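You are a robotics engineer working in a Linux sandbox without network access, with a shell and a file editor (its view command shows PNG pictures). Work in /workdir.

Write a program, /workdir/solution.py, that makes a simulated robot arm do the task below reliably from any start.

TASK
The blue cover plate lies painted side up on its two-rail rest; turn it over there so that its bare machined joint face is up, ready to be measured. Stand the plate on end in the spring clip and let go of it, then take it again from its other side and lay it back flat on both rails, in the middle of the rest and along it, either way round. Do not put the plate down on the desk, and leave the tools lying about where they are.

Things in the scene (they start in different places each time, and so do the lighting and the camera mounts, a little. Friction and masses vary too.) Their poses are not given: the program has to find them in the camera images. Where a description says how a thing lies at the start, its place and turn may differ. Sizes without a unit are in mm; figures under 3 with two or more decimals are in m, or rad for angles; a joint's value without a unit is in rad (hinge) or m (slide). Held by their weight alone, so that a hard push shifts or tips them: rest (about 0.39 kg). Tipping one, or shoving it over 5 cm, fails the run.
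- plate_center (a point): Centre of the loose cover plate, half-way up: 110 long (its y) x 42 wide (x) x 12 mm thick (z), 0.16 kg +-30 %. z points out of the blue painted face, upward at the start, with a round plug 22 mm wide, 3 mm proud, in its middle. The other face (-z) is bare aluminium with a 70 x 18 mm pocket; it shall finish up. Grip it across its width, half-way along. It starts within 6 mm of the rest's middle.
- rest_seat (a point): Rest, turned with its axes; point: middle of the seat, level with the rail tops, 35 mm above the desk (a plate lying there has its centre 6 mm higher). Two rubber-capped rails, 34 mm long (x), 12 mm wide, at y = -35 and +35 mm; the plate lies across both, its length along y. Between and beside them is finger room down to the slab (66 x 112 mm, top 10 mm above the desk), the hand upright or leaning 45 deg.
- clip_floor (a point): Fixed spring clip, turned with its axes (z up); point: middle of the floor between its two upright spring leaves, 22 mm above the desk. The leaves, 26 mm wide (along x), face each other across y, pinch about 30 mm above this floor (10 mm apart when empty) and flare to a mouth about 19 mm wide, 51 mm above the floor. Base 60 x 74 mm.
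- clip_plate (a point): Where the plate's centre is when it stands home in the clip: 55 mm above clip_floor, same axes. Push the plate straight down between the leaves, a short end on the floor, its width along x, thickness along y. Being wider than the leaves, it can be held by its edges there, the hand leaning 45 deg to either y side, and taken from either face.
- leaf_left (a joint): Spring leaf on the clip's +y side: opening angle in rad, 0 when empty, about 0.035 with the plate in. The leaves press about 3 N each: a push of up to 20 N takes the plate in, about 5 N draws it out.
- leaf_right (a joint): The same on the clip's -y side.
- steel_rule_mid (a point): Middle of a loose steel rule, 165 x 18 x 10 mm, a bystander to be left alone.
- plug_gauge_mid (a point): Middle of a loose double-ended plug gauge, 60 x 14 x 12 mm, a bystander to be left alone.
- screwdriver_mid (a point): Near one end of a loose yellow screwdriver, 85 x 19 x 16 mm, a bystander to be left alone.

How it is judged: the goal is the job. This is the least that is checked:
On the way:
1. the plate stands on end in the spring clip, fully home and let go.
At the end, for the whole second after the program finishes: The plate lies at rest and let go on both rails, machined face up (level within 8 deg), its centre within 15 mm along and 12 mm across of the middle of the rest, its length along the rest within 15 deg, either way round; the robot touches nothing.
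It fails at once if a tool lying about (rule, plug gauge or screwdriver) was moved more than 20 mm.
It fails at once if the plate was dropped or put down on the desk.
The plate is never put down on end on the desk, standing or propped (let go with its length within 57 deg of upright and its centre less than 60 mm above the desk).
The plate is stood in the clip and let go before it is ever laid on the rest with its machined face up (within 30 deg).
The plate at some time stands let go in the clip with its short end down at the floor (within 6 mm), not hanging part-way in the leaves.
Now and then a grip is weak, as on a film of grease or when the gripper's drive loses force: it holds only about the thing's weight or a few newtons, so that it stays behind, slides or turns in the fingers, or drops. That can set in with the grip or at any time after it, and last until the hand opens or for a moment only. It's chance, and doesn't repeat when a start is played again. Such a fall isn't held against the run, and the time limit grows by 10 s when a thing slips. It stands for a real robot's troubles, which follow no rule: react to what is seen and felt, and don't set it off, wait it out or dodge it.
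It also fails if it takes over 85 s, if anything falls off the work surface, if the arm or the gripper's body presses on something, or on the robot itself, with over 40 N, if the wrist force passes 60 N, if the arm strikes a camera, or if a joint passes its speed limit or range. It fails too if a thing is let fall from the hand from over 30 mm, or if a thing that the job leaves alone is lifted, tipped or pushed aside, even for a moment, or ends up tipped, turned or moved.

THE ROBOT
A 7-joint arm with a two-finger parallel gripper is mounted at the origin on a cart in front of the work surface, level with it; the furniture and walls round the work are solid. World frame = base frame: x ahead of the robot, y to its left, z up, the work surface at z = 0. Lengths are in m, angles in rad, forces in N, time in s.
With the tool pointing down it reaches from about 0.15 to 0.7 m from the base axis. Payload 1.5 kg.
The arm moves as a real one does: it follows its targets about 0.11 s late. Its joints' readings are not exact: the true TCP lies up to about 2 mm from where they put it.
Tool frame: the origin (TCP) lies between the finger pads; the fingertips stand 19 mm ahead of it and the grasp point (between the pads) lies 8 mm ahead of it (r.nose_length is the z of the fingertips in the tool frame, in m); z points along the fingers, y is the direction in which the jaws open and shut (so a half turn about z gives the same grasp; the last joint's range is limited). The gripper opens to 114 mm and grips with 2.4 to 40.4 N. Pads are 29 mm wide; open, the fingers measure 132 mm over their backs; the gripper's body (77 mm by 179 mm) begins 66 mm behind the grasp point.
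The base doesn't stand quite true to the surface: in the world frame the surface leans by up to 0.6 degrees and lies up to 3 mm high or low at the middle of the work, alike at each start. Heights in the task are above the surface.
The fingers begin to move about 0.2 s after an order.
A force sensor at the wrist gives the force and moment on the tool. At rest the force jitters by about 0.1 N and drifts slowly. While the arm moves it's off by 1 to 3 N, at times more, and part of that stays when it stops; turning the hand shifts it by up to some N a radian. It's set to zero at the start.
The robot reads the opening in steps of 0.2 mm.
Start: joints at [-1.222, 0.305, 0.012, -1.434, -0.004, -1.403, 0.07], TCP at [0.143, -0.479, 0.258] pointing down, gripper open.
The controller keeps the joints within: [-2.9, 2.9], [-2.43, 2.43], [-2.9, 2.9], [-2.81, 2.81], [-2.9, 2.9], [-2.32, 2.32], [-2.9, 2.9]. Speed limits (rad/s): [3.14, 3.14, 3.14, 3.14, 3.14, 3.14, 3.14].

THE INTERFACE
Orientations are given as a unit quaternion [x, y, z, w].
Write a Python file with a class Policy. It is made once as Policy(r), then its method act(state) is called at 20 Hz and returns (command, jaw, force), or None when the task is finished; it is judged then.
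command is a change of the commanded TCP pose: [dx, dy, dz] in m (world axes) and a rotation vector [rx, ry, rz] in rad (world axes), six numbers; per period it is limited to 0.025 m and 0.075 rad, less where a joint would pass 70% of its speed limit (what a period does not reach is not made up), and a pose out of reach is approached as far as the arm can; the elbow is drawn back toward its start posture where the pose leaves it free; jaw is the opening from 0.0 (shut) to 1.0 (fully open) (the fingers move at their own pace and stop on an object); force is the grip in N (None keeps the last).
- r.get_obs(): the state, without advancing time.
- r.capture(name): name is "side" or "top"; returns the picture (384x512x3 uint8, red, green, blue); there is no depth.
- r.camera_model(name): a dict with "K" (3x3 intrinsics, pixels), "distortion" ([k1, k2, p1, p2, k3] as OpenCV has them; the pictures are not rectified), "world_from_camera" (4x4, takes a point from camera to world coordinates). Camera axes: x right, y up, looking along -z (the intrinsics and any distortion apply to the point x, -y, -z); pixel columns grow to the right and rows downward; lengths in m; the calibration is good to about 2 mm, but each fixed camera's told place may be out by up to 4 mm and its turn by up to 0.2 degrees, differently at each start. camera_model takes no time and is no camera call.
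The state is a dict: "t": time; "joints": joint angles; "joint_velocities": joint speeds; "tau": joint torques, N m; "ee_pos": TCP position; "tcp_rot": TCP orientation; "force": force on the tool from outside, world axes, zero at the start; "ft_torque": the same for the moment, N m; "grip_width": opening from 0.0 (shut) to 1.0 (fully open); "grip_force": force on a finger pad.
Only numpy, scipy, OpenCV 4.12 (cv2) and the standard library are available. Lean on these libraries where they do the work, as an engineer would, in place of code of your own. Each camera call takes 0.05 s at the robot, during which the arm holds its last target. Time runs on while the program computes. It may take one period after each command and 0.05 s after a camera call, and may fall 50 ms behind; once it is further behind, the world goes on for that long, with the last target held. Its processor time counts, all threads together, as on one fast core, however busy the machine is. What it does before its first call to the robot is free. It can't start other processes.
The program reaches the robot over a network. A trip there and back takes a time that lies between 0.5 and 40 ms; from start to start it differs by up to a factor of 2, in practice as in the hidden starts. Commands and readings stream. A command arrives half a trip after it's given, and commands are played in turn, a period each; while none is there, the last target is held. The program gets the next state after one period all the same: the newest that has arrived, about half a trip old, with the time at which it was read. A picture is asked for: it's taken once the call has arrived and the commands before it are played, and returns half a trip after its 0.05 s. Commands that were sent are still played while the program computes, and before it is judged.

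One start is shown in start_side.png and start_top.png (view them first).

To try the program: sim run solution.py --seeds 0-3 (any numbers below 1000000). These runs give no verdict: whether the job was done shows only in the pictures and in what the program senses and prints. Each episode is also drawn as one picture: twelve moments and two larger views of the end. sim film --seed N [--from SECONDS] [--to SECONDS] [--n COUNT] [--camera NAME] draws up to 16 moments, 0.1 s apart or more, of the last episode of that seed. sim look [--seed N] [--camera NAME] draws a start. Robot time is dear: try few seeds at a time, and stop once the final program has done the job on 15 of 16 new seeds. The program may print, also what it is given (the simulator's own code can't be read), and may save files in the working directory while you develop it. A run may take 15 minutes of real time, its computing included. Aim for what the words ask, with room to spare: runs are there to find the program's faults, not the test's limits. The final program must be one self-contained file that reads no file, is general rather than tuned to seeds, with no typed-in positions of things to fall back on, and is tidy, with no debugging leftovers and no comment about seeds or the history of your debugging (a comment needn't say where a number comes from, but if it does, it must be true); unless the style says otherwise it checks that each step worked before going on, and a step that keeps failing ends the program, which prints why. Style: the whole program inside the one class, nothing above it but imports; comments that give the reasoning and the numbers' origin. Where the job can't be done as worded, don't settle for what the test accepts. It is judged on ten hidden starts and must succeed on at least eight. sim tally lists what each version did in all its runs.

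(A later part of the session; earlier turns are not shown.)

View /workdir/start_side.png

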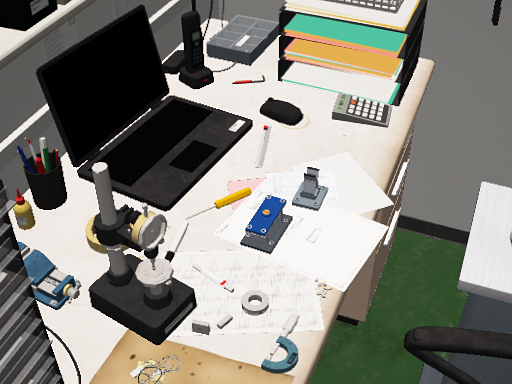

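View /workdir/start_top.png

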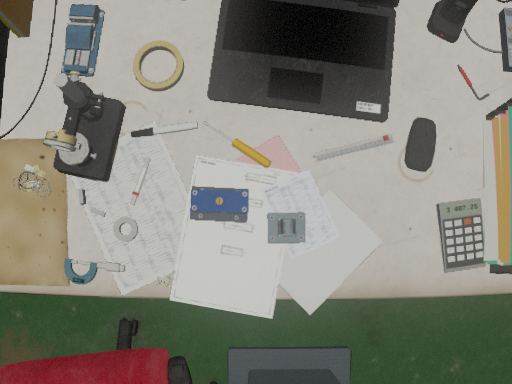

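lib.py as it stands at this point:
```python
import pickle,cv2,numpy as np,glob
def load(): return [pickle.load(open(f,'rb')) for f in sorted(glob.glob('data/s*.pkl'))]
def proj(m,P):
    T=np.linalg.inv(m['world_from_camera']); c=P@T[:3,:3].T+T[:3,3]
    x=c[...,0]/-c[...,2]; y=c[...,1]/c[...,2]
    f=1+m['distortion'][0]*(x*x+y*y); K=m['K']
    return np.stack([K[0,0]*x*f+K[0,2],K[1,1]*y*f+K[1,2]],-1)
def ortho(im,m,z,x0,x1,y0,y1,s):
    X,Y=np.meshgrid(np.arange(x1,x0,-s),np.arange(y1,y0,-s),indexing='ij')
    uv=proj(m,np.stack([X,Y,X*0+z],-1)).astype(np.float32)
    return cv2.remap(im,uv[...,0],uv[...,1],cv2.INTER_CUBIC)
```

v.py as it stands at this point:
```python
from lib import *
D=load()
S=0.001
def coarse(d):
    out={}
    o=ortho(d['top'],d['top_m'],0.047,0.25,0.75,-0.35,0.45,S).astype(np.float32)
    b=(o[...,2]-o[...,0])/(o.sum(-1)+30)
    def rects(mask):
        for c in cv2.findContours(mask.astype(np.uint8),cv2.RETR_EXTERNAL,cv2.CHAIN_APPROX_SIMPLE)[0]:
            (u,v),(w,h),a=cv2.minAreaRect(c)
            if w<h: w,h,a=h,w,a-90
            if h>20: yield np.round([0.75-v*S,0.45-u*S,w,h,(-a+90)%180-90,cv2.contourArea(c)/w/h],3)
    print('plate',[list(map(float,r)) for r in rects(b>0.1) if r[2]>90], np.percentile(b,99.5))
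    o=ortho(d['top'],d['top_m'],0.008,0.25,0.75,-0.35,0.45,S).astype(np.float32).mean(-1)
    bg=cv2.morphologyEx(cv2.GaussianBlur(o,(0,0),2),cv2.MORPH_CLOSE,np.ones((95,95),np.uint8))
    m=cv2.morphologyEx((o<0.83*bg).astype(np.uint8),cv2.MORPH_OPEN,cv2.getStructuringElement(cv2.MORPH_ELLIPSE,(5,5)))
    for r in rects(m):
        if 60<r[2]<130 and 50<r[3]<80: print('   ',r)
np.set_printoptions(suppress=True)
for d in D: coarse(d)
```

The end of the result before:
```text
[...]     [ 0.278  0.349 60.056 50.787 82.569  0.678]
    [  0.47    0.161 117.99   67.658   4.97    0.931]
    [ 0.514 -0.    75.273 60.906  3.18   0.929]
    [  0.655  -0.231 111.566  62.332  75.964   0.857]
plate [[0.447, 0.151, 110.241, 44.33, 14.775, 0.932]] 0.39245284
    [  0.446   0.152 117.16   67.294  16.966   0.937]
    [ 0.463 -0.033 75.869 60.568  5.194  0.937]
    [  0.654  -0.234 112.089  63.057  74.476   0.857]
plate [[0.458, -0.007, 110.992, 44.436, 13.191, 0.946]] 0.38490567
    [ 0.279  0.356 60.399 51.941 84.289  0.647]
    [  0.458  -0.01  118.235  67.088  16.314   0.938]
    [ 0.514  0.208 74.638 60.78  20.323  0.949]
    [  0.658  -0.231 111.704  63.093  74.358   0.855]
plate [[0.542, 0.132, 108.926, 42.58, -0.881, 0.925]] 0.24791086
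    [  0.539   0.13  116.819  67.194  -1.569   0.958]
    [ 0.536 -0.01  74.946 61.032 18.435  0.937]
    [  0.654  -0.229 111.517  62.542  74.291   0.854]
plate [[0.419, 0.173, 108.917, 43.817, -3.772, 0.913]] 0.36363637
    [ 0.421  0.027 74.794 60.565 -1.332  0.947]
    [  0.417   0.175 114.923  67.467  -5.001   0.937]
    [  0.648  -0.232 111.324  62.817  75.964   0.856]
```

```bash
cd /workdir; cat > ex1.py <<'E'
import numpy as np, cv2, pickle
from scipy.spatial.transform import Rotation as R
class Policy:
    def __init__(s,r):
        s.r=r; s.log=[]; s.snaps=[]; s.g=s.main(); s.jaw=1.0; s.f=40.; s.tag=''
    def act(s,st):
        s.st=st
        try: c=next(s.g)
        except StopIteration:
            pickle.dump((s.log,s.snaps),open('data/ex1.pkl','wb')); return None
        s.log.append((s.tag,st,s.p.copy(),s.q.as_quat(),s.jaw))
        return c,s.jaw,s.f
    def snap(s,tag):
        s.snaps.append(dict(tag=tag,top=s.r.capture('top'),side=s.r.capture('side'),top_m=s.r.camera_model('top'),side_m=s.r.camera_model('side'),obs=s.st))
    def wait(s,t):
        for _ in range(int(t*20)): yield np.zeros(6)
    def move(s,tag,g,q,v=0.25,w=0.9,stop=None):
        s.tag=tag
        p=g-q.apply([0,0,.008]); p0,q0=s.p.copy(),s.q; rv=(q*q0.inv()).as_rotvec()
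        n=int(max(np.linalg.norm(p-p0)/v*1.5,np.linalg.norm(rv)/w*1.5,.3)*20)+1
        f0=s.st['force'].copy()
        for i in range(1,n+1):
            u=i/n; u=u*u*(3-2*u)
            pn=p0+u*(p-p0); qn=R.from_rotvec(u*rv)*q0
            c=np.r_[pn-s.p,(qn*s.q.inv()).as_rotvec()]; s.p,s.q=pn,qn
            yield c
            if stop and (s.st['force']-f0)[2]>stop: break
        yield from s.wait(.4)
        print(tag,round(s.st['t'],1),'err',((s.st['ee_pos']-s.p)*1e3).round(1),np.degrees((R.from_quat(s.st['tcp_rot'])*s.q.inv()).as_rotvec()).round(1),'F',s.st['force'].round(1),s.st['joints'].round(2),round(s.st['grip_width']*114,1),round(s.st['grip_force'],1))
    def hand(s,yaw,lean):
        return R.from_euler('z',yaw,degrees=True)*R.from_euler('x',lean,degrees=True)*R.from_matrix(np.array([[0,-1,0],[-1,0,0],[0,0,-1.]]))
    def main(s):
        s.p=s.st['ee_pos'].copy(); s.q=R.from_quat(s.st['tcp_rot'])
        s.snap('start')
        P=np.array([.491,.13,.041]); py=-3; C=np.array([.514,-.016,.077]); cy=15.3; Z=np.array([0,0,1.])
        q=s.hand(py,45); s.jaw=.65
        yield from s.move('hover',P+Z*.1,q,v=.35); s.snap('hover')
        yield from s.move('down',P,q,v=.12); s.snap('down')
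        s.jaw=0; s.tag='close'; yield from s.wait(1.2); s.snap('closed')
        yield from s.move('lift',P+Z*.12,q); s.snap('lift')
        q=s.hand(cy,-45)
        yield from s.move('turn',C+Z*.1,q)
        yield from s.move('over',C+Z*.062,q); s.snap('over')
        yield from s.move('ins',C-Z*.006,q,v=.03,stop=18); s.snap('ins')
        G=s.p+s.q.apply([0,0,.008])
        s.jaw=.65; s.tag='open'; yield from s.wait(.8)
        yield from s.move('back',G-q.apply([0,0,.07]),q); s.snap('back')
        yield from s.move('up',G+Z*.10,s.hand(cy,0));s.snap('up')
        q=s.hand(cy,45)
        yield from s.move('other',G-q.apply([0,0,.07]),q); s.snap('other')
        yield from s.move('in',G,q,v=.1)
        s.jaw=0; s.tag='close2'; yield from s.wait(1.2); s.snap('closed2')
        yield from s.move('draw',G+Z*.1,q,v=.1); s.snap('drawn')
        q=s.hand(py,-45)
        yield from s.move('turn2',P+Z*.1,q)
        yield from s.move('over2',P+Z*.02,q); s.snap('over2')
        yield from s.move('lay',P-Z*.008,q,v=.02,stop=5)
        s.jaw=.65; s.tag='open2'; yield from s.wait(.8)
        yield from s.move('away',P+Z*.05-q.apply([0,0,.1]),q); s.snap('end')
E
sim run ex1.py --seeds 0; ls pics
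```

```text
seed 0: ran (37.03 s)
  peaks (forces smoothed over 0.04 s; joint_speed as a share of its limit): {'wrist_N': 11.58, 'joint_speed': 0.35}
  printed:
    hover 3.6 err [-1.9  0.2  0.2] [0.1 0.2 0. ] F [ 0.2 -0.4  0.9] [-0.36  0.44  0.3  -1.76  0.75 -1.13  1.15] 74.0 0.0
    down 5.5 err [-2.2  0.2  0.2] [0.1 0.3 0.1] F [ 0.3 -0.6  0.9] [-0.33  0.61  0.26 -1.82  0.81 -0.97  0.96] 74.0 0.0
    lift 8.2 err [-2.7  0.3 -0.6] [0.1 0.4 0.1] F [ 0.4 -0.4 -0.3] [-0.3   0.41  0.22 -1.73  0.77 -1.19  1.16] 41.7 40.0
    turn 11.5 err [-2.5  0.4  0.3] [ 0.2  0.1 -0.4] F [-0.1 -0.4 -2.9] [ 0.55  0.46 -0.14 -1.77 -0.77 -1.2   2.13] 41.7 40.0
    over 12.2 err [-2.   0.   0.5] [ 0.   0.1 -0.2] F [ 0.3 -0.3 -2.4] [ 0.57  0.51 -0.17 -1.81 -0.78 -1.13  2.19] 41.7 40.0
    ins 16.3 err [-1.4 -1.   4.2] [-0.4  0.  -0.2] F [-3.5  6.3  7.7] [ 0.62  0.64 -0.24 -1.85 -0.79 -0.99  2.28] 41.7 40.0
    back 18.1 err [-2.7  0.  -0.9] [ 0.   0.3 -0.3] F [ 0.3 -0.4 -1. ] [ 0.7   0.57 -0.21 -1.78 -0.71 -1.14  2.24] 74.0 0.0
    up 20.1 err [-3.2  0.1  1. ] [ 0.   0.4 -0.1] F [ 0.2  0.1 -0.1] [ 0.05  0.39 -0.02 -1.54  0.01 -1.22  1.33] 74.0 0.0
    other 22.0 err [-1.4  0.2  0.3] [-0.   0.2  0.1] F [ 0.1 -0.2  1.2] [-0.52  0.77  0.22 -1.24  0.48 -1.63  0.89] 74.0 0.0
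    in 23.6 err [-1.9  1.   0.5] [0.1 0.2 0.2] F [ 0.3 -0.4  1. ] [-0.49  0.77  0.26 -1.4   0.48 -1.45  0.87] 74.0 0.0
    draw 27.0 err [-2.2  0.3  0.1] [0.1 0.3 0.1] F [-0.  -0.2 -0.6] [-0.51  0.65  0.3  -1.32  0.49 -1.62  0.99] 41.7 40.0
    turn2 30.2 err [-2.2 -0.2  0.6] [ 0.1  0.  -0.4] F [ 0.5 -0.5 -2.6] [ 0.69  0.71 -0.06 -1.41 -0.54 -1.58  2.41] 41.7 40.0
    over2 31.1 err [-1.7  0.5  0.8] [ 0.2 -0.1 -0.3] F [ 0.5 -0.7 -2.2] [ 0.7   0.82 -0.09 -1.46 -0.52 -1.44  2.48] 41.7 40.0
    lay 33.4 err [-2.   0.3  3.8] [-0.1  0.2  0.1] F [-0.2  2.6  8.1] [ 0.73  0.86 -0.13 -1.46 -0.5  -1.39  2.48] 41.7 40.0
    away 35.5 err [-2.4  0.  -0.7] [ 0.1  0.2 -0.3] F [ 0.5 -1.  -0.9] [ 0.79  0.8  -0.11 -1.19 -0.47 -1.72  2.38] 74.0 0.0
seed 0 drawn, picture: /workdir/pics/film_13_0.png
1 run
all_side.png
all_top.png
film_13_0.png
look_1.png
o.png
o2.png
```

View /workdir/pics/film_13_0.png

```bash
cd /workdir; cat > v.py <<'E'
from lib import *
log,sn=pickle.load(open('data/ex1.pkl','rb'))
for n in('top','side'):
    ims=[]
    for d in sn[1:13]:
        u,v=proj(d[n+'_m'],np.array([.5,.055,.08])).astype(int)
        im=cv2.resize(d[n][v-60:v+60,u-85:u+85,::-1],None,fx=3,fy=3,interpolation=cv2.INTER_CUBIC)
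        cv2.putText(im,d['tag'],(5,20),0,.7,(0,0,255),2); ims.append(im)
    cv2.imwrite(f'pics/s_{n}.png',np.vstack([np.hstack(ims[i*3:i*3+3]) for i in range(4)]))
for tag,st,p,q,j in log:
    if tag in('close','ins','open','close2','draw','lay'): print(tag,round(st['t'],2),((st['ee_pos'])*1e3).round(1),round(p[2]*1e3,1),st['force'].round(1),st['ft_torque'].round(2),round(st['grip_width']*114,1),round(st['grip_force'],1))
E
python3 v.py | awk 'NR<20||NR%2==0'
```

View /workdir/pics/s_top.png

View /workdir/pics/s_side.png

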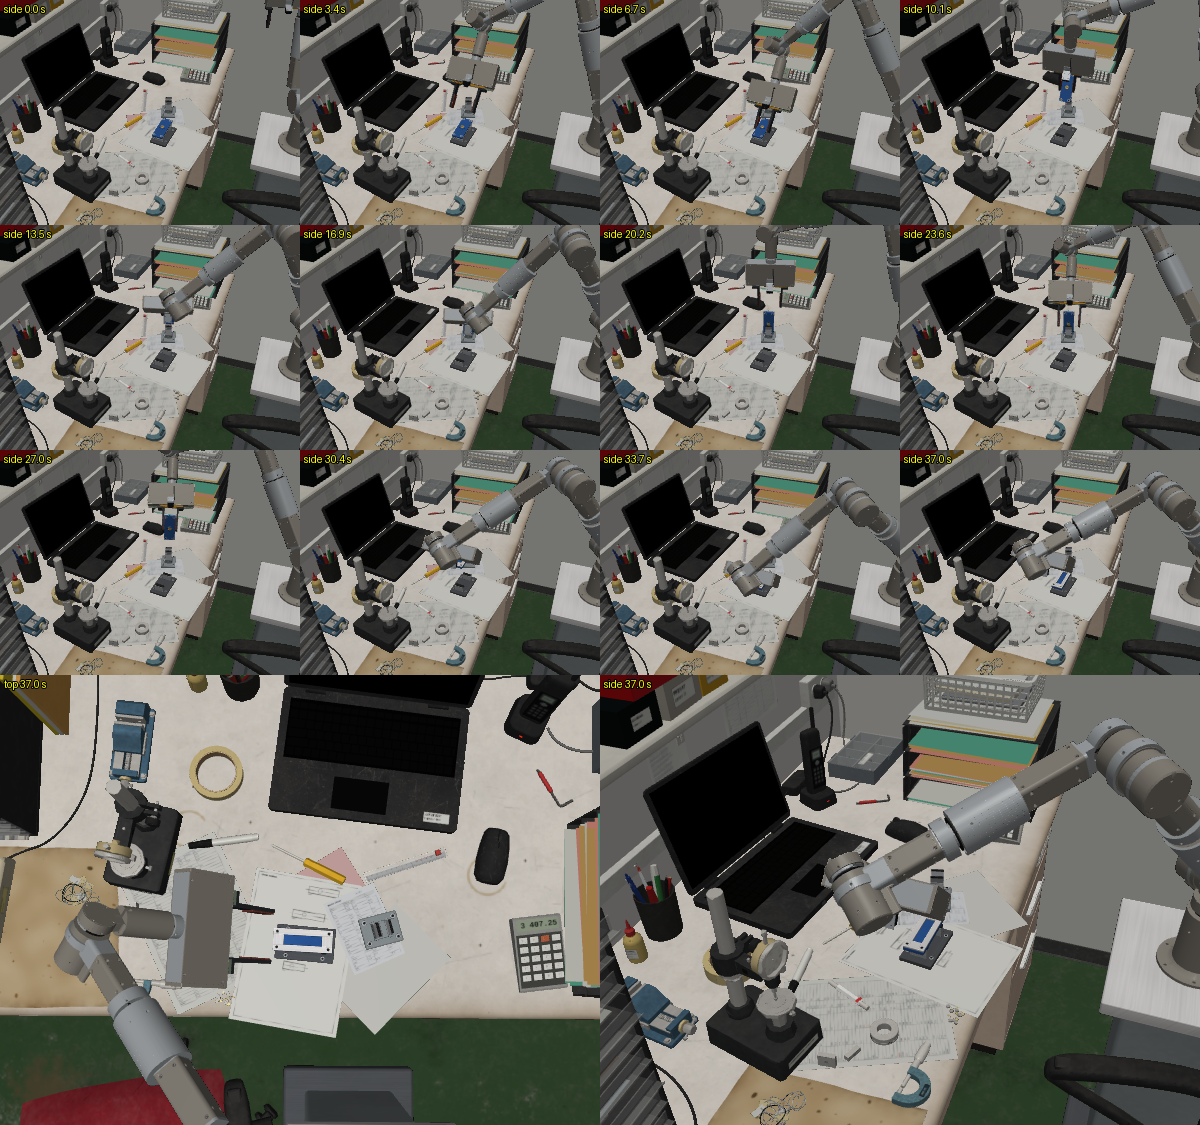

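```text
close 5.5 [488.5 124.6  46.8] 46.7 [ 0.3 -0.6  0.9] [-0.49  0.01 -0.  ] 74.0 0.0
close 5.73 [488.3 124.6  46.7] 46.7 [ 0.6 -0.6  1.4] [-0.5  -0.   -0.01] 74.0 0.0
close 5.78 [488.3 124.6  46.7] 46.7 [ 0.5 -0.6  1.1] [-0.5  -0.01 -0.01] 74.0 0.0
close 5.83 [488.2 124.6  46.7] 46.7 [ 0.5 -0.5  0.9] [-0.5  -0.   -0.02] 74.0 0.0
close 5.88 [488.2 124.7  46.7] 46.7 [ 0.5 -0.6  1.1] [-0.5  -0.01 -0.  ] 74.0 0.0
close 5.93 [488.1 124.7  46.6] 46.7 [ 0.6 -0.3  1. ] [-0.49 -0.01 -0.01] 73.9 0.0
close 5.98 [488.  124.7  46.6] 46.7 [ 0.4 -0.5  1.1] [-0.49  0.   -0.01] 71.1 0.0
close 6.03 [487.9 124.7  46.6] 46.7 [ 0.6 -0.5  1. ] [-0.5  -0.02 -0.02] 66.4 0.0
close 6.08 [487.9 124.7  46.6] 46.7 [ 0.6 -0.3  0.9] [-0.51 -0.   -0.01] 60.9 0.0
close 6.13 [487.8 124.7  46.6] 46.7 [ 0.4 -0.5  1. ] [-0.49  0.   -0.01] 55.5 0.0
close 6.18 [487.8 124.8  46.5] 46.7 [ 0.5 -0.5  1.1] [-0.49 -0.01 -0.01] 49.8 0.0
close 6.23 [487.7 124.8  46.5] 46.7 [ 0.5 -0.5  1.1] [-0.49 -0.01 -0.01] 44.2 0.0
close 6.28 [487.6 124.8  46.5] 46.7 [ 0.3 -0.5  0.9] [-0.49 -0.01 -0.02] 41.7 40.0
close 6.33 [487.6 124.8  46.5] 46.7 [ 0.5 -0.5  0.8] [-0.52  0.01 -0.  ] 41.7 40.0
close 6.38 [487.6 124.8  46.5] 46.7 [ 0.3 -0.4  0.6] [-0.52  0.03  0.03] 41.7 40.0
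close 6.43 [487.6 124.8  46.5] 46.7 [ 0.1 -0.4  0.7] [-0.53  0.04  0.04] 41.7 40.0
close 6.48 [487.6 124.8  46.5] 46.7 [-0.  -0.3  0.6] [-0.53  0.06  0.04] 41.7 40.0
close 6.53 [487.6 124.8  46.5] 46.7 [-0.1 -0.4  0.6] [-0.55  0.08  0.06] 41.7 40.0
close 6.58 [487.7 124.8  46.5] 46.7 [-0.1 -0.4  0.5] [-0.56  0.09  0.09] 41.7 40.0
close 6.63 [487.9 124.7  46.5] 46.7 [-0.  -0.2  0.2] [-0.57  0.06  0.06] 41.7 40.0
close 6.73 [488.4 124.5  46.6] 46.7 [ 0.4 -0.3 -0. ] [-0.62  0.03  0.03] 41.7 40.0
close 6.83 [488.6 124.4  46.6] 46.7 [ 0.2 -0.2 -0.3] [-0.66  0.02  0.  ] 41.7 40.0
ins 12.49 [510.1 -10.5 144.8] 144.5 [ 0.1 -0.2 -2.3] [ 0.7   0.18 -0.01] 41.7 40.0
ins 12.59 [510.  -10.5 144.7] 144.0 [-0.  -0.2 -2.5] [ 0.71  0.18 -0.01] 41.7 40.0
ins 12.69 [509.9 -10.6 144.4] 143.2 [ 0.  -0.4 -2.5] [0.71 0.2  0.  ] 41.7 40.0
ins 12.79 [510.  -10.5 143.9] 142.1 [ 0.2 -0.1 -2.5] [ 0.72  0.2  -0.02] 41.7 40.0
ins 12.89 [510.1 -10.4 143.2] 140.8 [ 0.1 -0.5 -2.4] [ 0.7   0.18 -0.01] 41.7 40.0
ins 12.99 [510.4 -10.2 142.3] 139.2 [ 0.2 -0.7 -2.2] [ 0.7   0.18 -0.01] 41.7 40.0
ins 13.09 [510.8 -10.  141.2] 137.4 [ 0.3 -0.3 -2.4] [ 0.71  0.2  -0.01] 41.7 40.0
ins 13.19 [511.3  -9.8 139.9] 135.4 [ 0.4 -0.3 -2.2] [0.69 0.18 0.01] 41.7 40.0
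ins 13.29 [511.1  -9.9 138. ] 133.2 [ 0.1 -0.6 -2.6] [ 0.71  0.18 -0.02] 41.7 40.0
ins 13.39 [510.8 -10.  135.8] 130.8 [ 0.3 -0.5 -2.3] [ 0.69  0.19 -0.02] 41.7 40.0
ins 13.49 [510.6 -10.1 133.4] 128.3 [-0.4 -0.2 -2.5] [ 0.7   0.19 -0.02] 41.7 40.0
ins 13.59 [510.4 -10.1 130.9] 125.7 [ 0.3 -0.5 -2.7] [ 0.69  0.19 -0.01] 41.7 40.0
ins 13.69 [510.3 -10.1 128.3] 123.0 [ 0.3 -0.2 -2.3] [ 0.7   0.18 -0.  ] 41.7 40.0
ins 13.79 [510.2 -10.1 125.7] 120.2 [-0.1 -0.8 -2.3] [ 0.7   0.19 -0.01] 41.7 40.0
ins 13.89 [510.3 -10.2 123. ] 117.3 [ 0.1 -0.3 -2.5] [ 0.72  0.18 -0.  ] 41.7 40.0
ins 13.99 [510.5  -9.6 120.1] 114.3 [-0.4  0.4 -1.4] [ 0.8   0.2  -0.01] 41.7 40.0
ins 14.09 [510.6  -8.9 117.2] 111.4 [-0.7  1.4 -1.2] [0.91 0.27 0.  ] 41.7 40.0
ins 14.19 [510.8  -8.2 114.2] 108.4 [-0.7  2.3 -0.8] [ 1.04  0.29 -0.01] 41.7 40.0
ins 14.29 [511.1  -8.7 112.9] 105.5 [-1.9  4.4  4.8] [ 0.57  0.31 -0.14] 41.7 40.0
ins 14.39 [511.9  -8.4 109.2] 102.6 [ 0.9  1.8 -1.4] [1.01 0.14 0.14] 41.7 40.0
ins 14.49 [510.6  -8.8 105.1] 99.7 [-0.5  2.8 -1.3] [1.12 0.27 0.03] 41.7 40.0
ins 14.59 [510.2  -9.  101.9] 97.0 [-0.7  3.1 -1.8] [1.21 0.31 0.01] 41.7 40.0
ins 14.69 [510.2  -9.   99.1] 94.3 [-0.9  3.4 -1.7] [1.28 0.34 0.01] 41.7 40.0
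ins 14.79 [510.3  -9.3  96.5] 91.7 [-0.9  3.4 -1.4] [1.26 0.34 0.01] 41.7 40.0
ins 14.89 [510.4  -9.5  94.1] 89.3 [-1.   3.3 -1.5] [1.28 0.34 0.03] 41.7 40.0
ins 14.99 [510.4  -9.7  91.7] 87.0 [-1.   3.7 -1.5] [1.27 0.33 0.02] 41.7 40.0
ins 15.09 [510.4  -9.9  89.3] 84.9 [-1.3  3.9 -1.3] [1.28 0.33 0.02] 41.7 40.0
ins 15.19 [510.4 -10.   87.1] 83.0 [-0.7  3.9 -1.3] [1.27 0.34 0.01] 41.7 40.0
ins 15.29 [510.4 -10.   85.1] 81.3 [-1.   4.  -1.6] [1.27 0.32 0.02] 41.7 40.0
ins 15.39 [510.4 -10.1  83.2] 79.8 [-0.9  3.4 -1.5] [1.28 0.34 0.01] 41.7 40.0
ins 15.49 [510.4 -10.1  81.5] 78.6 [-1.2  3.7 -1.5] [1.26 0.33 0.02] 41.7 40.0
ins 15.59 [510.6 -10.5  81. ] 77.7 [-1.7  4.4  1.8] [ 0.99  0.38 -0.06] 41.7 40.0
ins 15.69 [510.8 -11.   80.9] 77.0 [-2.1  5.1  4. ] [ 0.76  0.42 -0.12] 41.7 40.0
ins 15.79 [510.9 -11.3  80.9] 76.7 [-2.3  5.7  5.9] [ 0.59  0.46 -0.16] 41.7 40.0
ins 15.89 [511.  -11.5  80.9] 76.7 [-2.8  5.9  7.1] [ 0.47  0.47 -0.19] 41.7 40.0
ins 15.99 [511.1 -11.6  80.8] 76.7 [-3.3  6.1  7.7] [ 0.45  0.5  -0.22] 41.7 40.0
ins 16.09 [511.1 -11.6  80.8] 76.7 [-3.4  6.2  7.7] [ 0.45  0.52 -0.25] 41.7 40.0
ins 16.19 [511.1 -11.6  80.8] 76.7 [-3.3  6.3  7.5] [ 0.47  0.56 -0.26] 41.7 40.0
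open 16.29 [511.1 -11.6  80.8] 76.7 [-3.5  6.3  7.7] [ 0.47  0.54 -0.26] 41.7 40.0
open 16.57 [511.1 -11.6  80.8] 76.7 [-3.3  6.4  7.7] [ 0.47  0.54 -0.24] 41.7 40.0
open 16.68 [511.1 -11.6  80.8] 76.7 [-3.2  6.4  7.9] [ 0.45  0.52 -0.24] 41.7 40.0
open 16.77 [511.1 -12.9  79.5] 76.7 [ 0.6 -0.1 -1.3] [0.56 0.04 0.  ] 44.9 0.0
open 16.88 [510.1 -16.4  78.9] 76.7 [ 1.  -1.4 -0.7] [0.43 0.08 0.  ] 54.8 0.0
open 16.98 [510.  -14.8  78. ] 76.7 [ 0.  -0.7 -1. ] [ 0.51  0.13 -0.02] 66.0 0.0
open 17.07 [509.9 -13.1  77.6] 76.7 [ 0.4 -0.5 -0.7] [ 0.5   0.11 -0.01] 73.0 0.0
open 17.18 [509.9 -11.8  77.2] 76.7 [ 0.3 -0.3 -0.8] [ 0.51  0.12 -0.  ] 74.0 0.0
close2 23.62 [513.5 -20.4  77.2] 76.7 [ 0.3 -0.4  1. ] [-0.48 -0.15  0.01] 74.0 0.0
close2 23.73 [513.5 -20.8  77.1] 76.7 [ 0.  -0.4  1.2] [-0.48 -0.15 -0.  ] 74.0 0.0
close2 23.82 [513.4 -21.2  77.1] 76.7 [ 0.4 -0.2  1.2] [-0.47 -0.14  0.01] 74.0 0.0
close2 23.93 [513.4 -21.6  77. ] 76.7 [ 0.2 -0.4  0.9] [-0.48 -0.14 -0.  ] 71.1 0.0
close2 24.02 [513.3 -21.9  77. ] 76.7 [ 0.1 -0.   0.9] [-0.49 -0.15 -0.01] 60.9 0.0
close2 24.12 [513.3 -22.3  76.9] 76.7 [ 0.3 -0.3  0.8] [-0.48 -0.15 -0.01] 49.8 0.0
close2 24.23 [514.2 -21.9  77. ] 76.7 [ 2.  -0.8  2.4] [-0.45 -0.36 -0.19] 41.7 40.0
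close2 24.32 [514.1 -21.8  77. ] 76.7 [ 1.7 -0.7  2.4] [-0.4  -0.32 -0.19] 41.7 40.0
close2 24.43 [514.1 -21.7  77. ] 76.7 [ 1.9 -1.1  2.8] [-0.38 -0.34 -0.2 ] 41.7 40.0
close2 24.52 [514.1 -21.7  77. ] 76.7 [ 1.9 -1.2  2.8] [-0.39 -0.34 -0.21] 41.7 40.0
close2 24.62 [514.  -21.5  77. ] 76.7 [ 2.1 -0.8  2.4] [-0.4  -0.36 -0.24] 41.7 22.6
close2 24.73 [513.7 -20.9  76.8] 76.7 [ 1.2 -0.2  1.6] [-0.42 -0.37 -0.24] 41.9 11.8
draw 24.82 [513.6 -20.9  76.7] 77.0 [ 1.8 -0.3  1.5] [-0.4  -0.39 -0.27] 41.9 11.7
draw 25.12 [513.5 -20.9  76.8] 79.3 [ 1.7 -0.3  1.6] [-0.38 -0.39 -0.29] 41.9 11.7
draw 25.22 [513.3 -21.2  76.8] 83.6 [ 1.6 -0.2  0.2] [-0.56 -0.4  -0.24] 41.9 11.7
draw 25.32 [512.5 -21.2  78.5] 89.7 [ 1.1  0.2 -1.5] [-0.73 -0.42 -0.19] 41.7 40.0
draw 25.42 [510.9 -21.4  82. ] 97.0 [ 0.6  0.  -2.3] [-0.9  -0.34 -0.07] 41.7 40.0
draw 25.52 [510.1 -21.9  88. ] 105.5 [ 0.2 -0.6 -2.9] [-0.9  -0.27 -0.02] 41.7 40.0
draw 25.62 [511.  -21.7  96. ] 114.7 [ 0.3 -0.5 -2.6] [-0.92 -0.26 -0.01] 41.7 40.0
draw 25.72 [512.  -21.4 105.2] 124.2 [-0.8  0.2 -2.5] [-0.91 -0.26 -0.01] 41.7 40.0
draw 25.82 [512.6 -20.8 115.7] 133.9 [-0.6 -0.3 -0.2] [-0.63 -0.18  0.02] 41.7 40.0
draw 25.92 [513.1 -20.6 125.4] 143.3 [ 0.2 -0.  -0.6] [-0.66 -0.2  -0.  ] 41.7 40.0
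draw 26.02 [513.2 -20.7 134.8] 152.2 [-0.2 -0.4 -0.2] [-0.65 -0.2   0.  ] 41.7 40.0
draw 26.12 [513.3 -20.9 144. ] 160.1 [ 0.4 -0.8 -0.2] [-0.65 -0.21  0.  ] 41.7 40.0
draw 26.22 [513.3 -21.1 152.7] 166.9 [-0.3  0.1 -0.9] [-0.66 -0.2   0.01] 41.7 40.0
draw 26.32 [513.3 -21.2 160.4] 172.1 [ 0.  -0.5 -0.6] [-0.67 -0.2   0.01] 41.7 40.0
draw 26.42 [513.3 -21.2 167.1] 175.5 [ 0.3 -0.7 -0.3] [-0.66 -0.19  0.02] 41.7 40.0
draw 26.52 [513.3 -21.2 172.1] 176.7 [-0.   0.2 -0.3] [-0.66 -0.2   0.  ] 41.7 40.0
draw 26.62 [513.3 -21.2 175.4] 176.7 [-0.2 -0.2 -0.3] [-0.66 -0.2  -0.  ] 41.7 40.0
draw 26.72 [513.3 -21.2 176.6] 176.7 [ 0.1 -0.3 -0.5] [-0.67 -0.21 -0.  ] 41.7 40.0
draw 26.82 [513.3 -21.2 176.7] 176.7 [ 0.1 -0.4 -0.6] [-0.66 -0.21  0.01] 41.7 40.0
draw 26.92 [513.3 -21.1 176.8] 176.7 [ 0.1 -0.3 -0.6] [-0.67 -0.22 -0.  ] 41.7 40.0
lay 31.38 [489.3 136.1  67.1] 66.5 [ 0.6 -0.5 -2.4] [ 0.72 -0.06  0.01] 41.7 40.0
lay 31.48 [489.3 136.   67. ] 65.9 [ 0.5 -0.6 -2.2] [ 0.72 -0.06  0.01] 41.7 40.0
lay 31.58 [489.2 135.9  66.7] 65.1 [ 0.4 -0.6 -2.5] [ 0.73 -0.06  0.01] 41.7 40.0
lay 31.68 [489.1 135.9  66.1] 64.0 [ 0.5 -0.5 -2.3] [ 0.72 -0.06  0.  ] 41.7 40.0
lay 31.78 [489.1 135.9  65.2] 62.7 [ 0.6 -0.5 -2.4] [ 0.72 -0.04 -0.01] 41.7 40.0
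lay 31.88 [489.1 135.9  64.1] 61.1 [ 0.5 -0.5 -2.4] [ 0.72 -0.06  0.01] 41.7 40.0
lay 31.98 [489.2 136.   62.8] 59.4 [ 0.6 -0.5 -2.3] [ 0.73 -0.06  0.01] 41.7 40.0
lay 32.08 [489.1 135.9  61.2] 57.6 [ 0.5 -0.5 -2.4] [ 0.72 -0.05 -0.01] 41.7 40.0
lay 32.18 [489.1 135.9  59.5] 55.6 [ 0.6 -0.7 -2.1] [ 0.72 -0.05 -0.  ] 41.7 40.0
lay 32.28 [489.1 135.9  57.7] 53.7 [ 0.7 -0.6 -2.5] [ 0.74 -0.05 -0.  ] 41.7 40.0
lay 32.38 [489.1 135.9  55.8] 51.7 [ 0.5 -0.6 -2.4] [ 0.72 -0.06 -0.  ] 41.7 40.0
lay 32.48 [489.1 135.9  53.8] 49.7 [ 0.4 -0.3 -2.1] [ 0.72 -0.05  0.  ] 41.7 40.0
lay 32.58 [489.1 135.9  51.8] 47.8 [ 0.6 -0.5 -2.3] [ 0.72 -0.06 -0.  ] 41.7 40.0
lay 32.68 [489.1 135.9  49.9] 45.9 [ 0.4 -0.7 -2.1] [ 0.72 -0.04 -0.01] 41.7 40.0
lay 32.78 [489.1 135.9  47.9] 44.2 [ 0.4 -0.8 -1.9] [ 0.72 -0.06  0.01] 41.7 40.0
lay 32.88 [489.1 135.9  46.1] 42.7 [ 0.5 -0.9 -2.3] [ 0.72 -0.05 -0.01] 41.7 40.0
lay 32.98 [489.4 136.   45.2] 41.3 [0.6 0.8 1.2] [0.57 0.04 0.02] 41.7 40.0
lay 33.08 [489.3 135.9  45.1] 41.3 [-0.2  2.2  5.8] [ 0.29  0.18 -0.11] 41.7 40.0
lay 33.18 [489.3 135.9  45.1] 41.3 [-0.5  2.8  7.9] [ 0.15  0.28 -0.15] 41.7 40.0
lay 33.28 [489.3 135.9  45.1] 41.3 [-0.6  2.6  7.8] [ 0.14  0.27 -0.15] 41.7 40.0
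lay 33.38 [489.3 135.9  45.1] 41.3 [-0.4  2.8  7.7] [ 0.13  0.27 -0.14] 41.7 40.0
```

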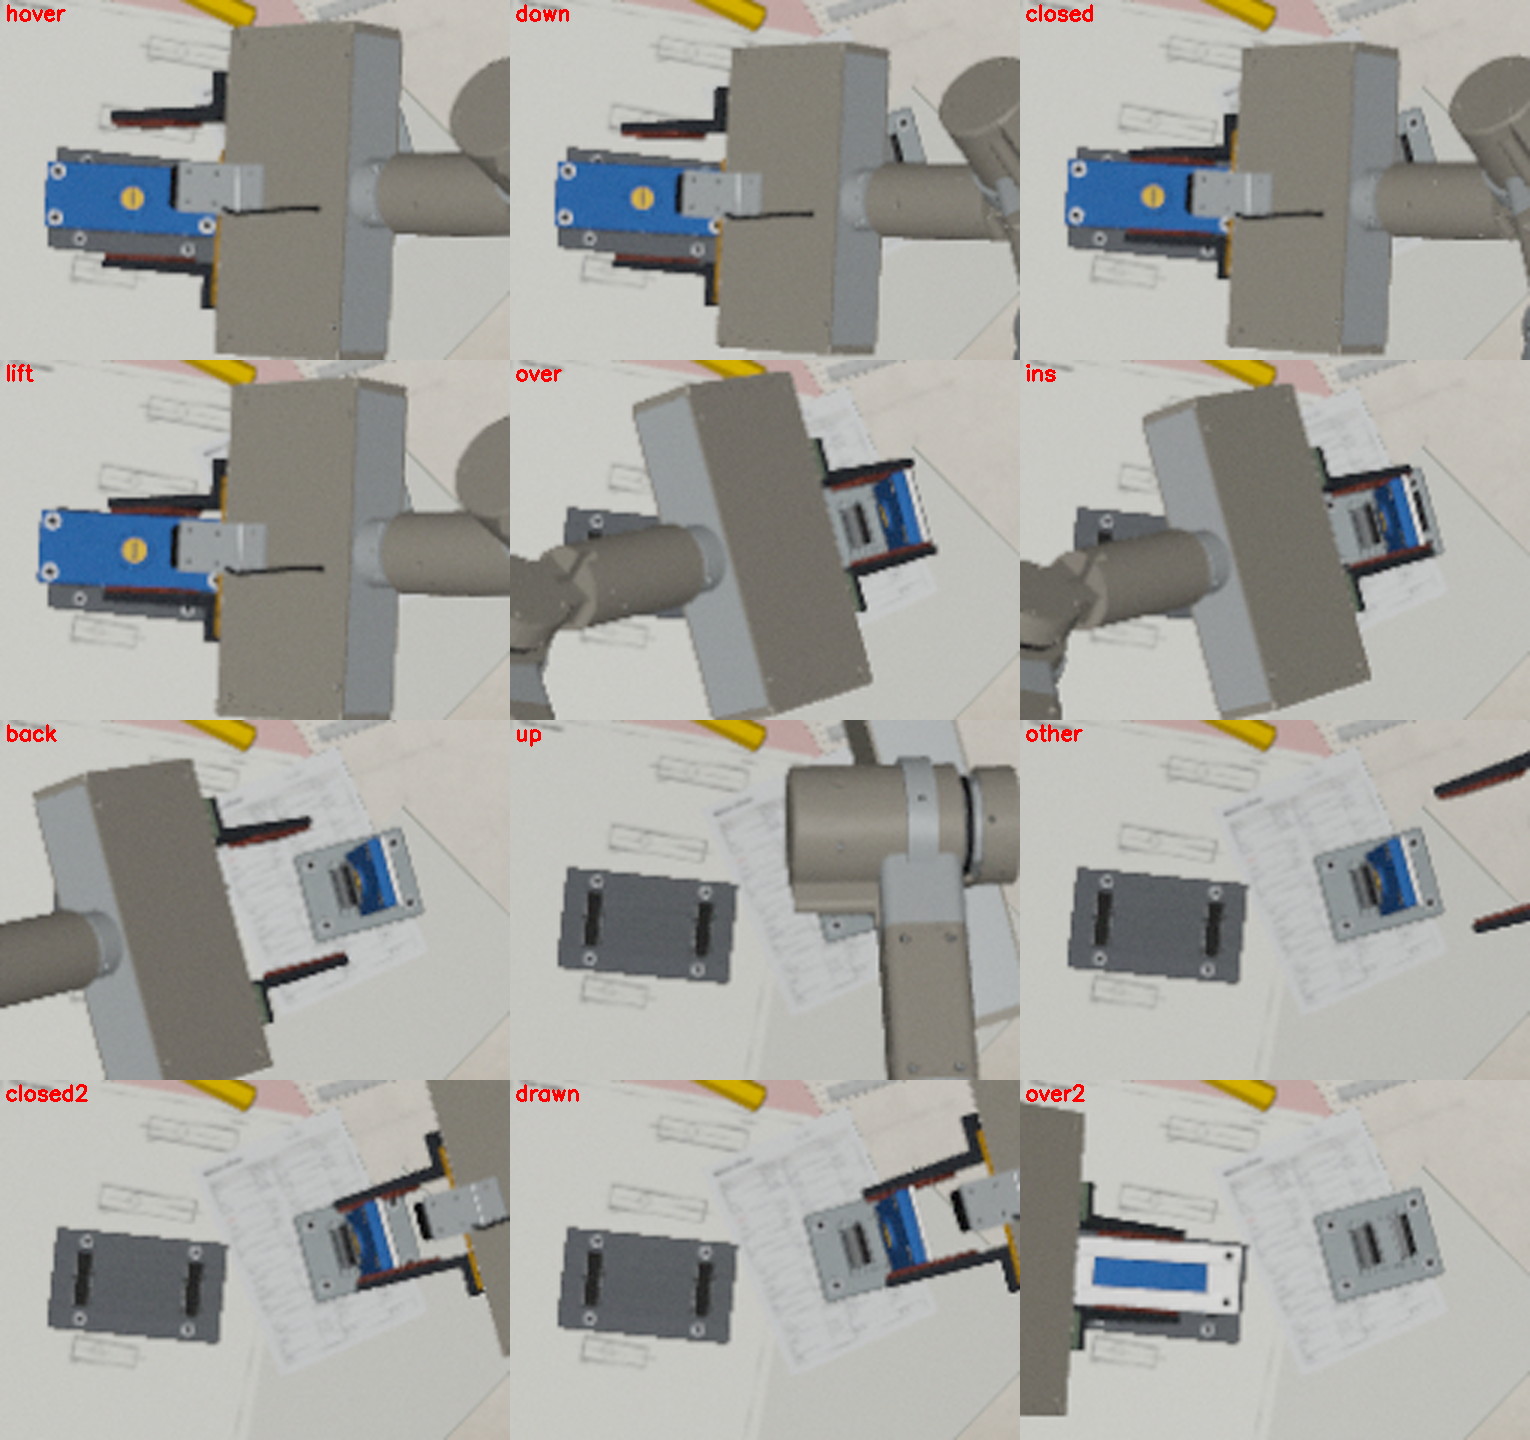

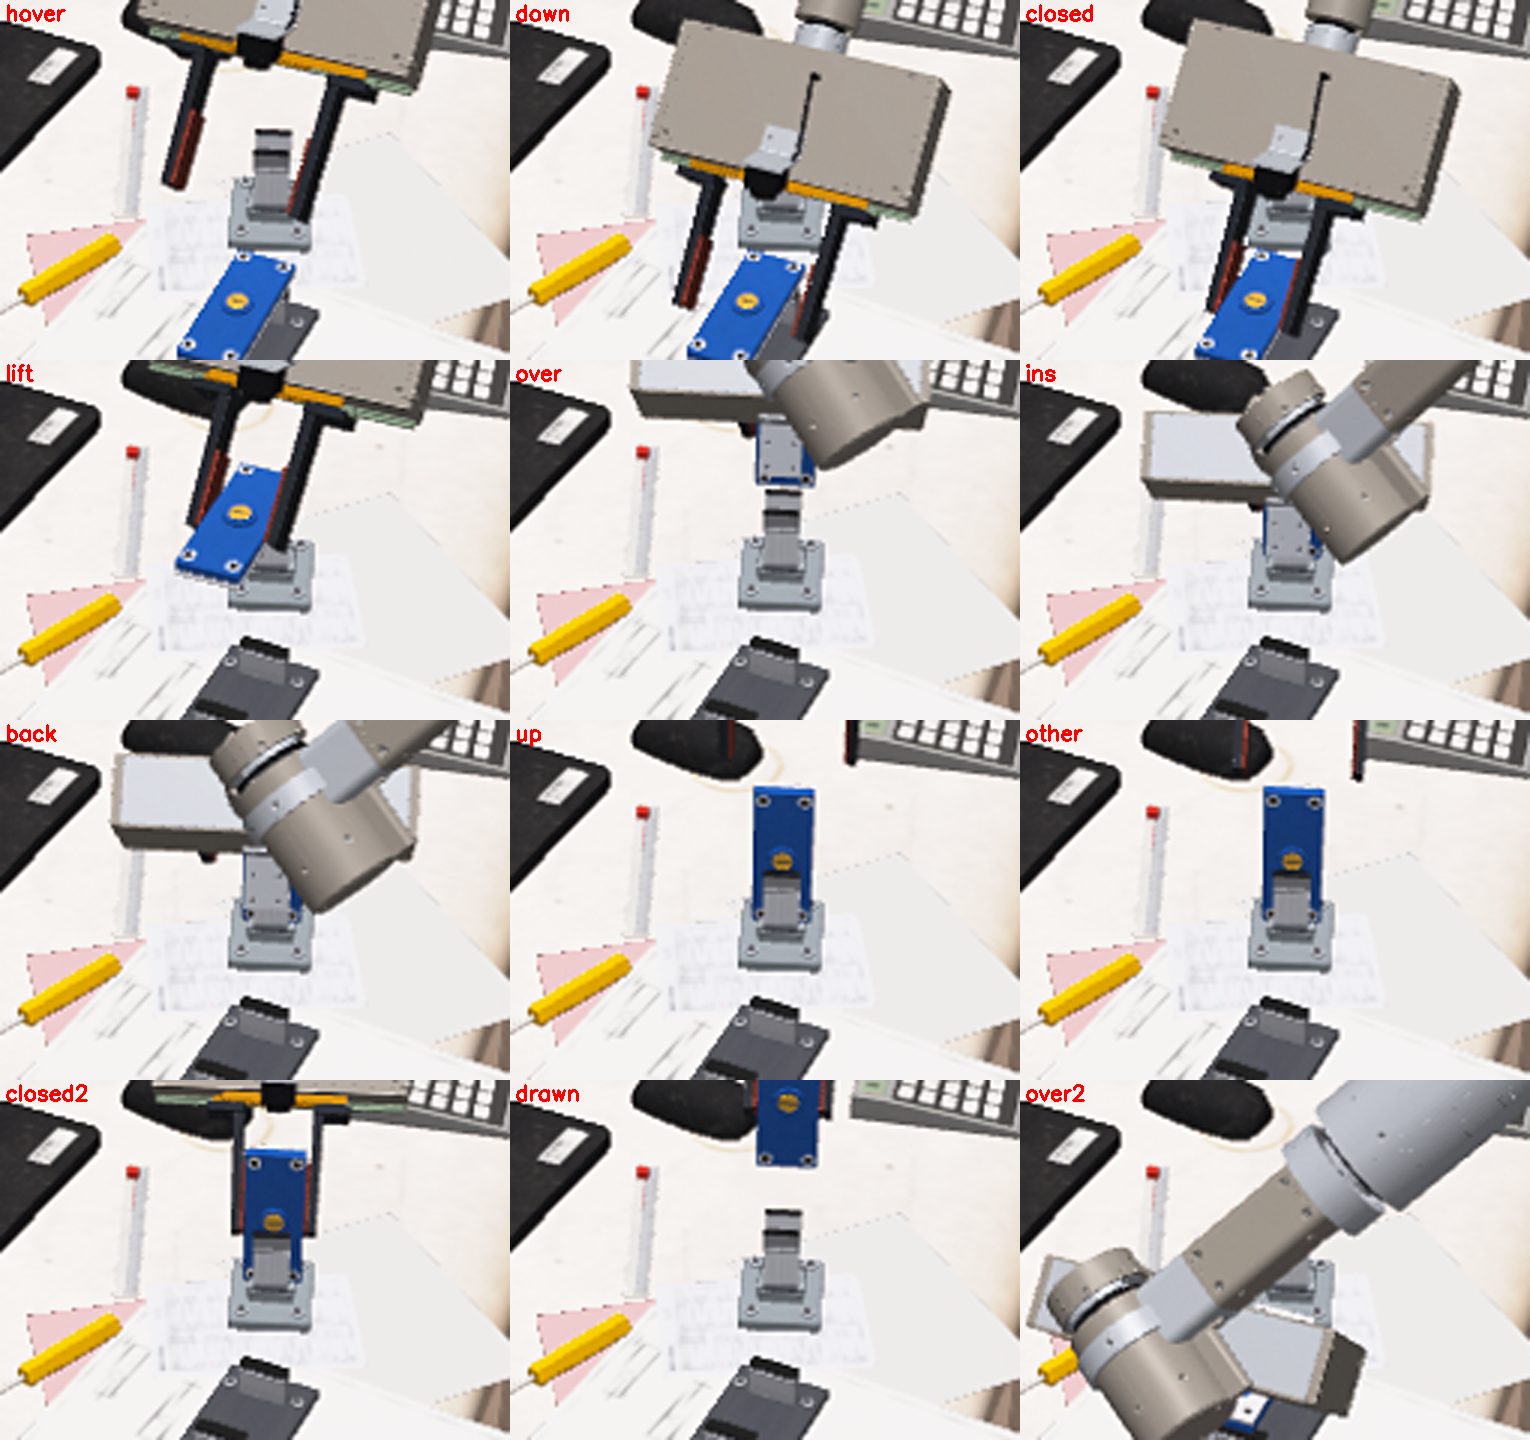

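```bash
cd /workdir; python3 - <<'E'
s=open('ex1.py').read()
s=s[:s.index("        P=np.array")].replace('ex1.pkl','ex2.pkl')+'''
        s.jaw=.6
        G=np.array([.62,.1,.4])
        q=R.from_euler('y',-90,degrees=True)*s.hand(0,0)
        yield from s.move('mid',np.array([.5,0,.35]),s.hand(0,0),v=.4,w=1.3)
        yield from s.move('a',G,q,v=.4,w=1.3); s.snap('a')
        q=R.from_euler('y',-90,degrees=True)*s.hand(90,0)
        yield from s.move('b',G,q,w=1.3); s.snap('b')
'''
open('ex2.py','w').write(s)
E
sim run ex2.py --seeds 0; cat > v.py <<'E'
from lib import *
from scipy.spatial.transform import Rotation as R
log,sn=pickle.load(open('data/ex2.pkl','rb'))
ims=[]
for d,ax in zip(sn[1:],(0,1)):
    q=R.from_quat(d['obs']['tcp_rot']);p=d['obs']['ee_pos']
    U,Zz=np.meshgrid(np.arange(-.11,.11,.0004),np.arange(.04,-.33,-.0004))
    P=np.zeros(U.shape+(3,));P[...,ax]=U;P[...,2]=Zz
    uv=proj(d['top_m'],P@q.as_matrix().T+p).astype(np.float32)
    im=cv2.remap(d['top'],uv[...,0],uv[...,1],cv2.INTER_CUBIC)[...,::-1].copy()
    for k in range(-100,101,20): cv2.line(im,(int((k+110)*2.5),0),(int((k+110)*2.5),925),(0,200,0),1); cv2.putText(im,str(k),(int((k+110)*2.5),12),0,.4,(0,0,255))
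    for k in range(20,-330,-20): cv2.line(im,(0,int((40-k)*2.5)),(550,int((40-k)*2.5)),(0,200,0),1); cv2.putText(im,str(k),(0,int((40-k)*2.5)),0,.4,(0,0,255))
    ims.append(im)
cv2.imwrite('pics/o.png',np.hstack(ims))
from scipy.optimize import least_squares
L=log+pickle.load(open('data/ex1.pkl','rb'))[0]
Q=np.array([l[1]['joints'] for l in L[::5]]);P=np.array([l[1]['ee_pos'] for l in L[::5]]);O=R.from_quat([l[1]['tcp_rot'] for l in L[::5]])
import itertools
for sg in itertools.product((1,-1),repeat=6):
    Rs=[];r=R.identity(len(Q))
    for i,(a,s) in enumerate(zip('zyzyzyz',(1,)+sg)): r=r*R.from_euler(a,s*Q[:,i]); Rs.append(r)
    e=(r.inv()*O); sp=(e*e[0].inv()).magnitude().max()
    if sp<.05:
        print(sg,sp,e[0].as_euler('xyz'))
        A=np.concatenate([np.tile(np.array([[0],[0],[1.]]),(len(Q),1,1))]+[Rs[i].as_matrix() for i in (1,3,5)],2).reshape(-1,10)
        x=np.linalg.lstsq(A,P.ravel(),rcond=None)[0]; print(x.round(4),abs(A@x-P.ravel()).max())
E
python3 v.py
```

View /workdir/pics/o.png

```text
seed 0: ran (9.05 s)
  peaks (forces smoothed over 0.04 s; joint_speed as a share of its limit): {'wrist_N': 1.68, 'joint_speed': 0.69}
  printed:
    mid 2.9 err [-3.1 -4.1  0.5] [-0.   0.3 -0.7] F [ 0.4 -1.1  0.1] [-0.2   0.25  0.36 -1.23 -0.09 -1.68  1.72] 68.5 0.0
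    a 5.1 err [-26.6 -19.7  20.8] [-0.  14.4 -0.4] F [-0.2  0.1  0.5] [-1.1  -0.53  1.16 -2.24 -0.49  0.23  2.52] 68.5 0.0
    b 7.5 err [-25.3 -22.9  23.3] [  0.9  -0.7 -14. ] F [ 0.2 -0.8 -1.3] [-1.44 -1.11  1.36 -2.29 -0.08  0.39  1.16] 68.5 0.0
seed 0 drawn, picture: /workdir/pics/film_14_0.png
1 run
(1, 1, -1, 1, -1, 1) 1.2528036843449115e-15 [0.         0.         3.14159265]
[ 0.202   0.      0.0577  0.4384 -0.     -0.0562  0.3718  0.     -0.0347
  0.3003] 5.828670879282072e-16
```

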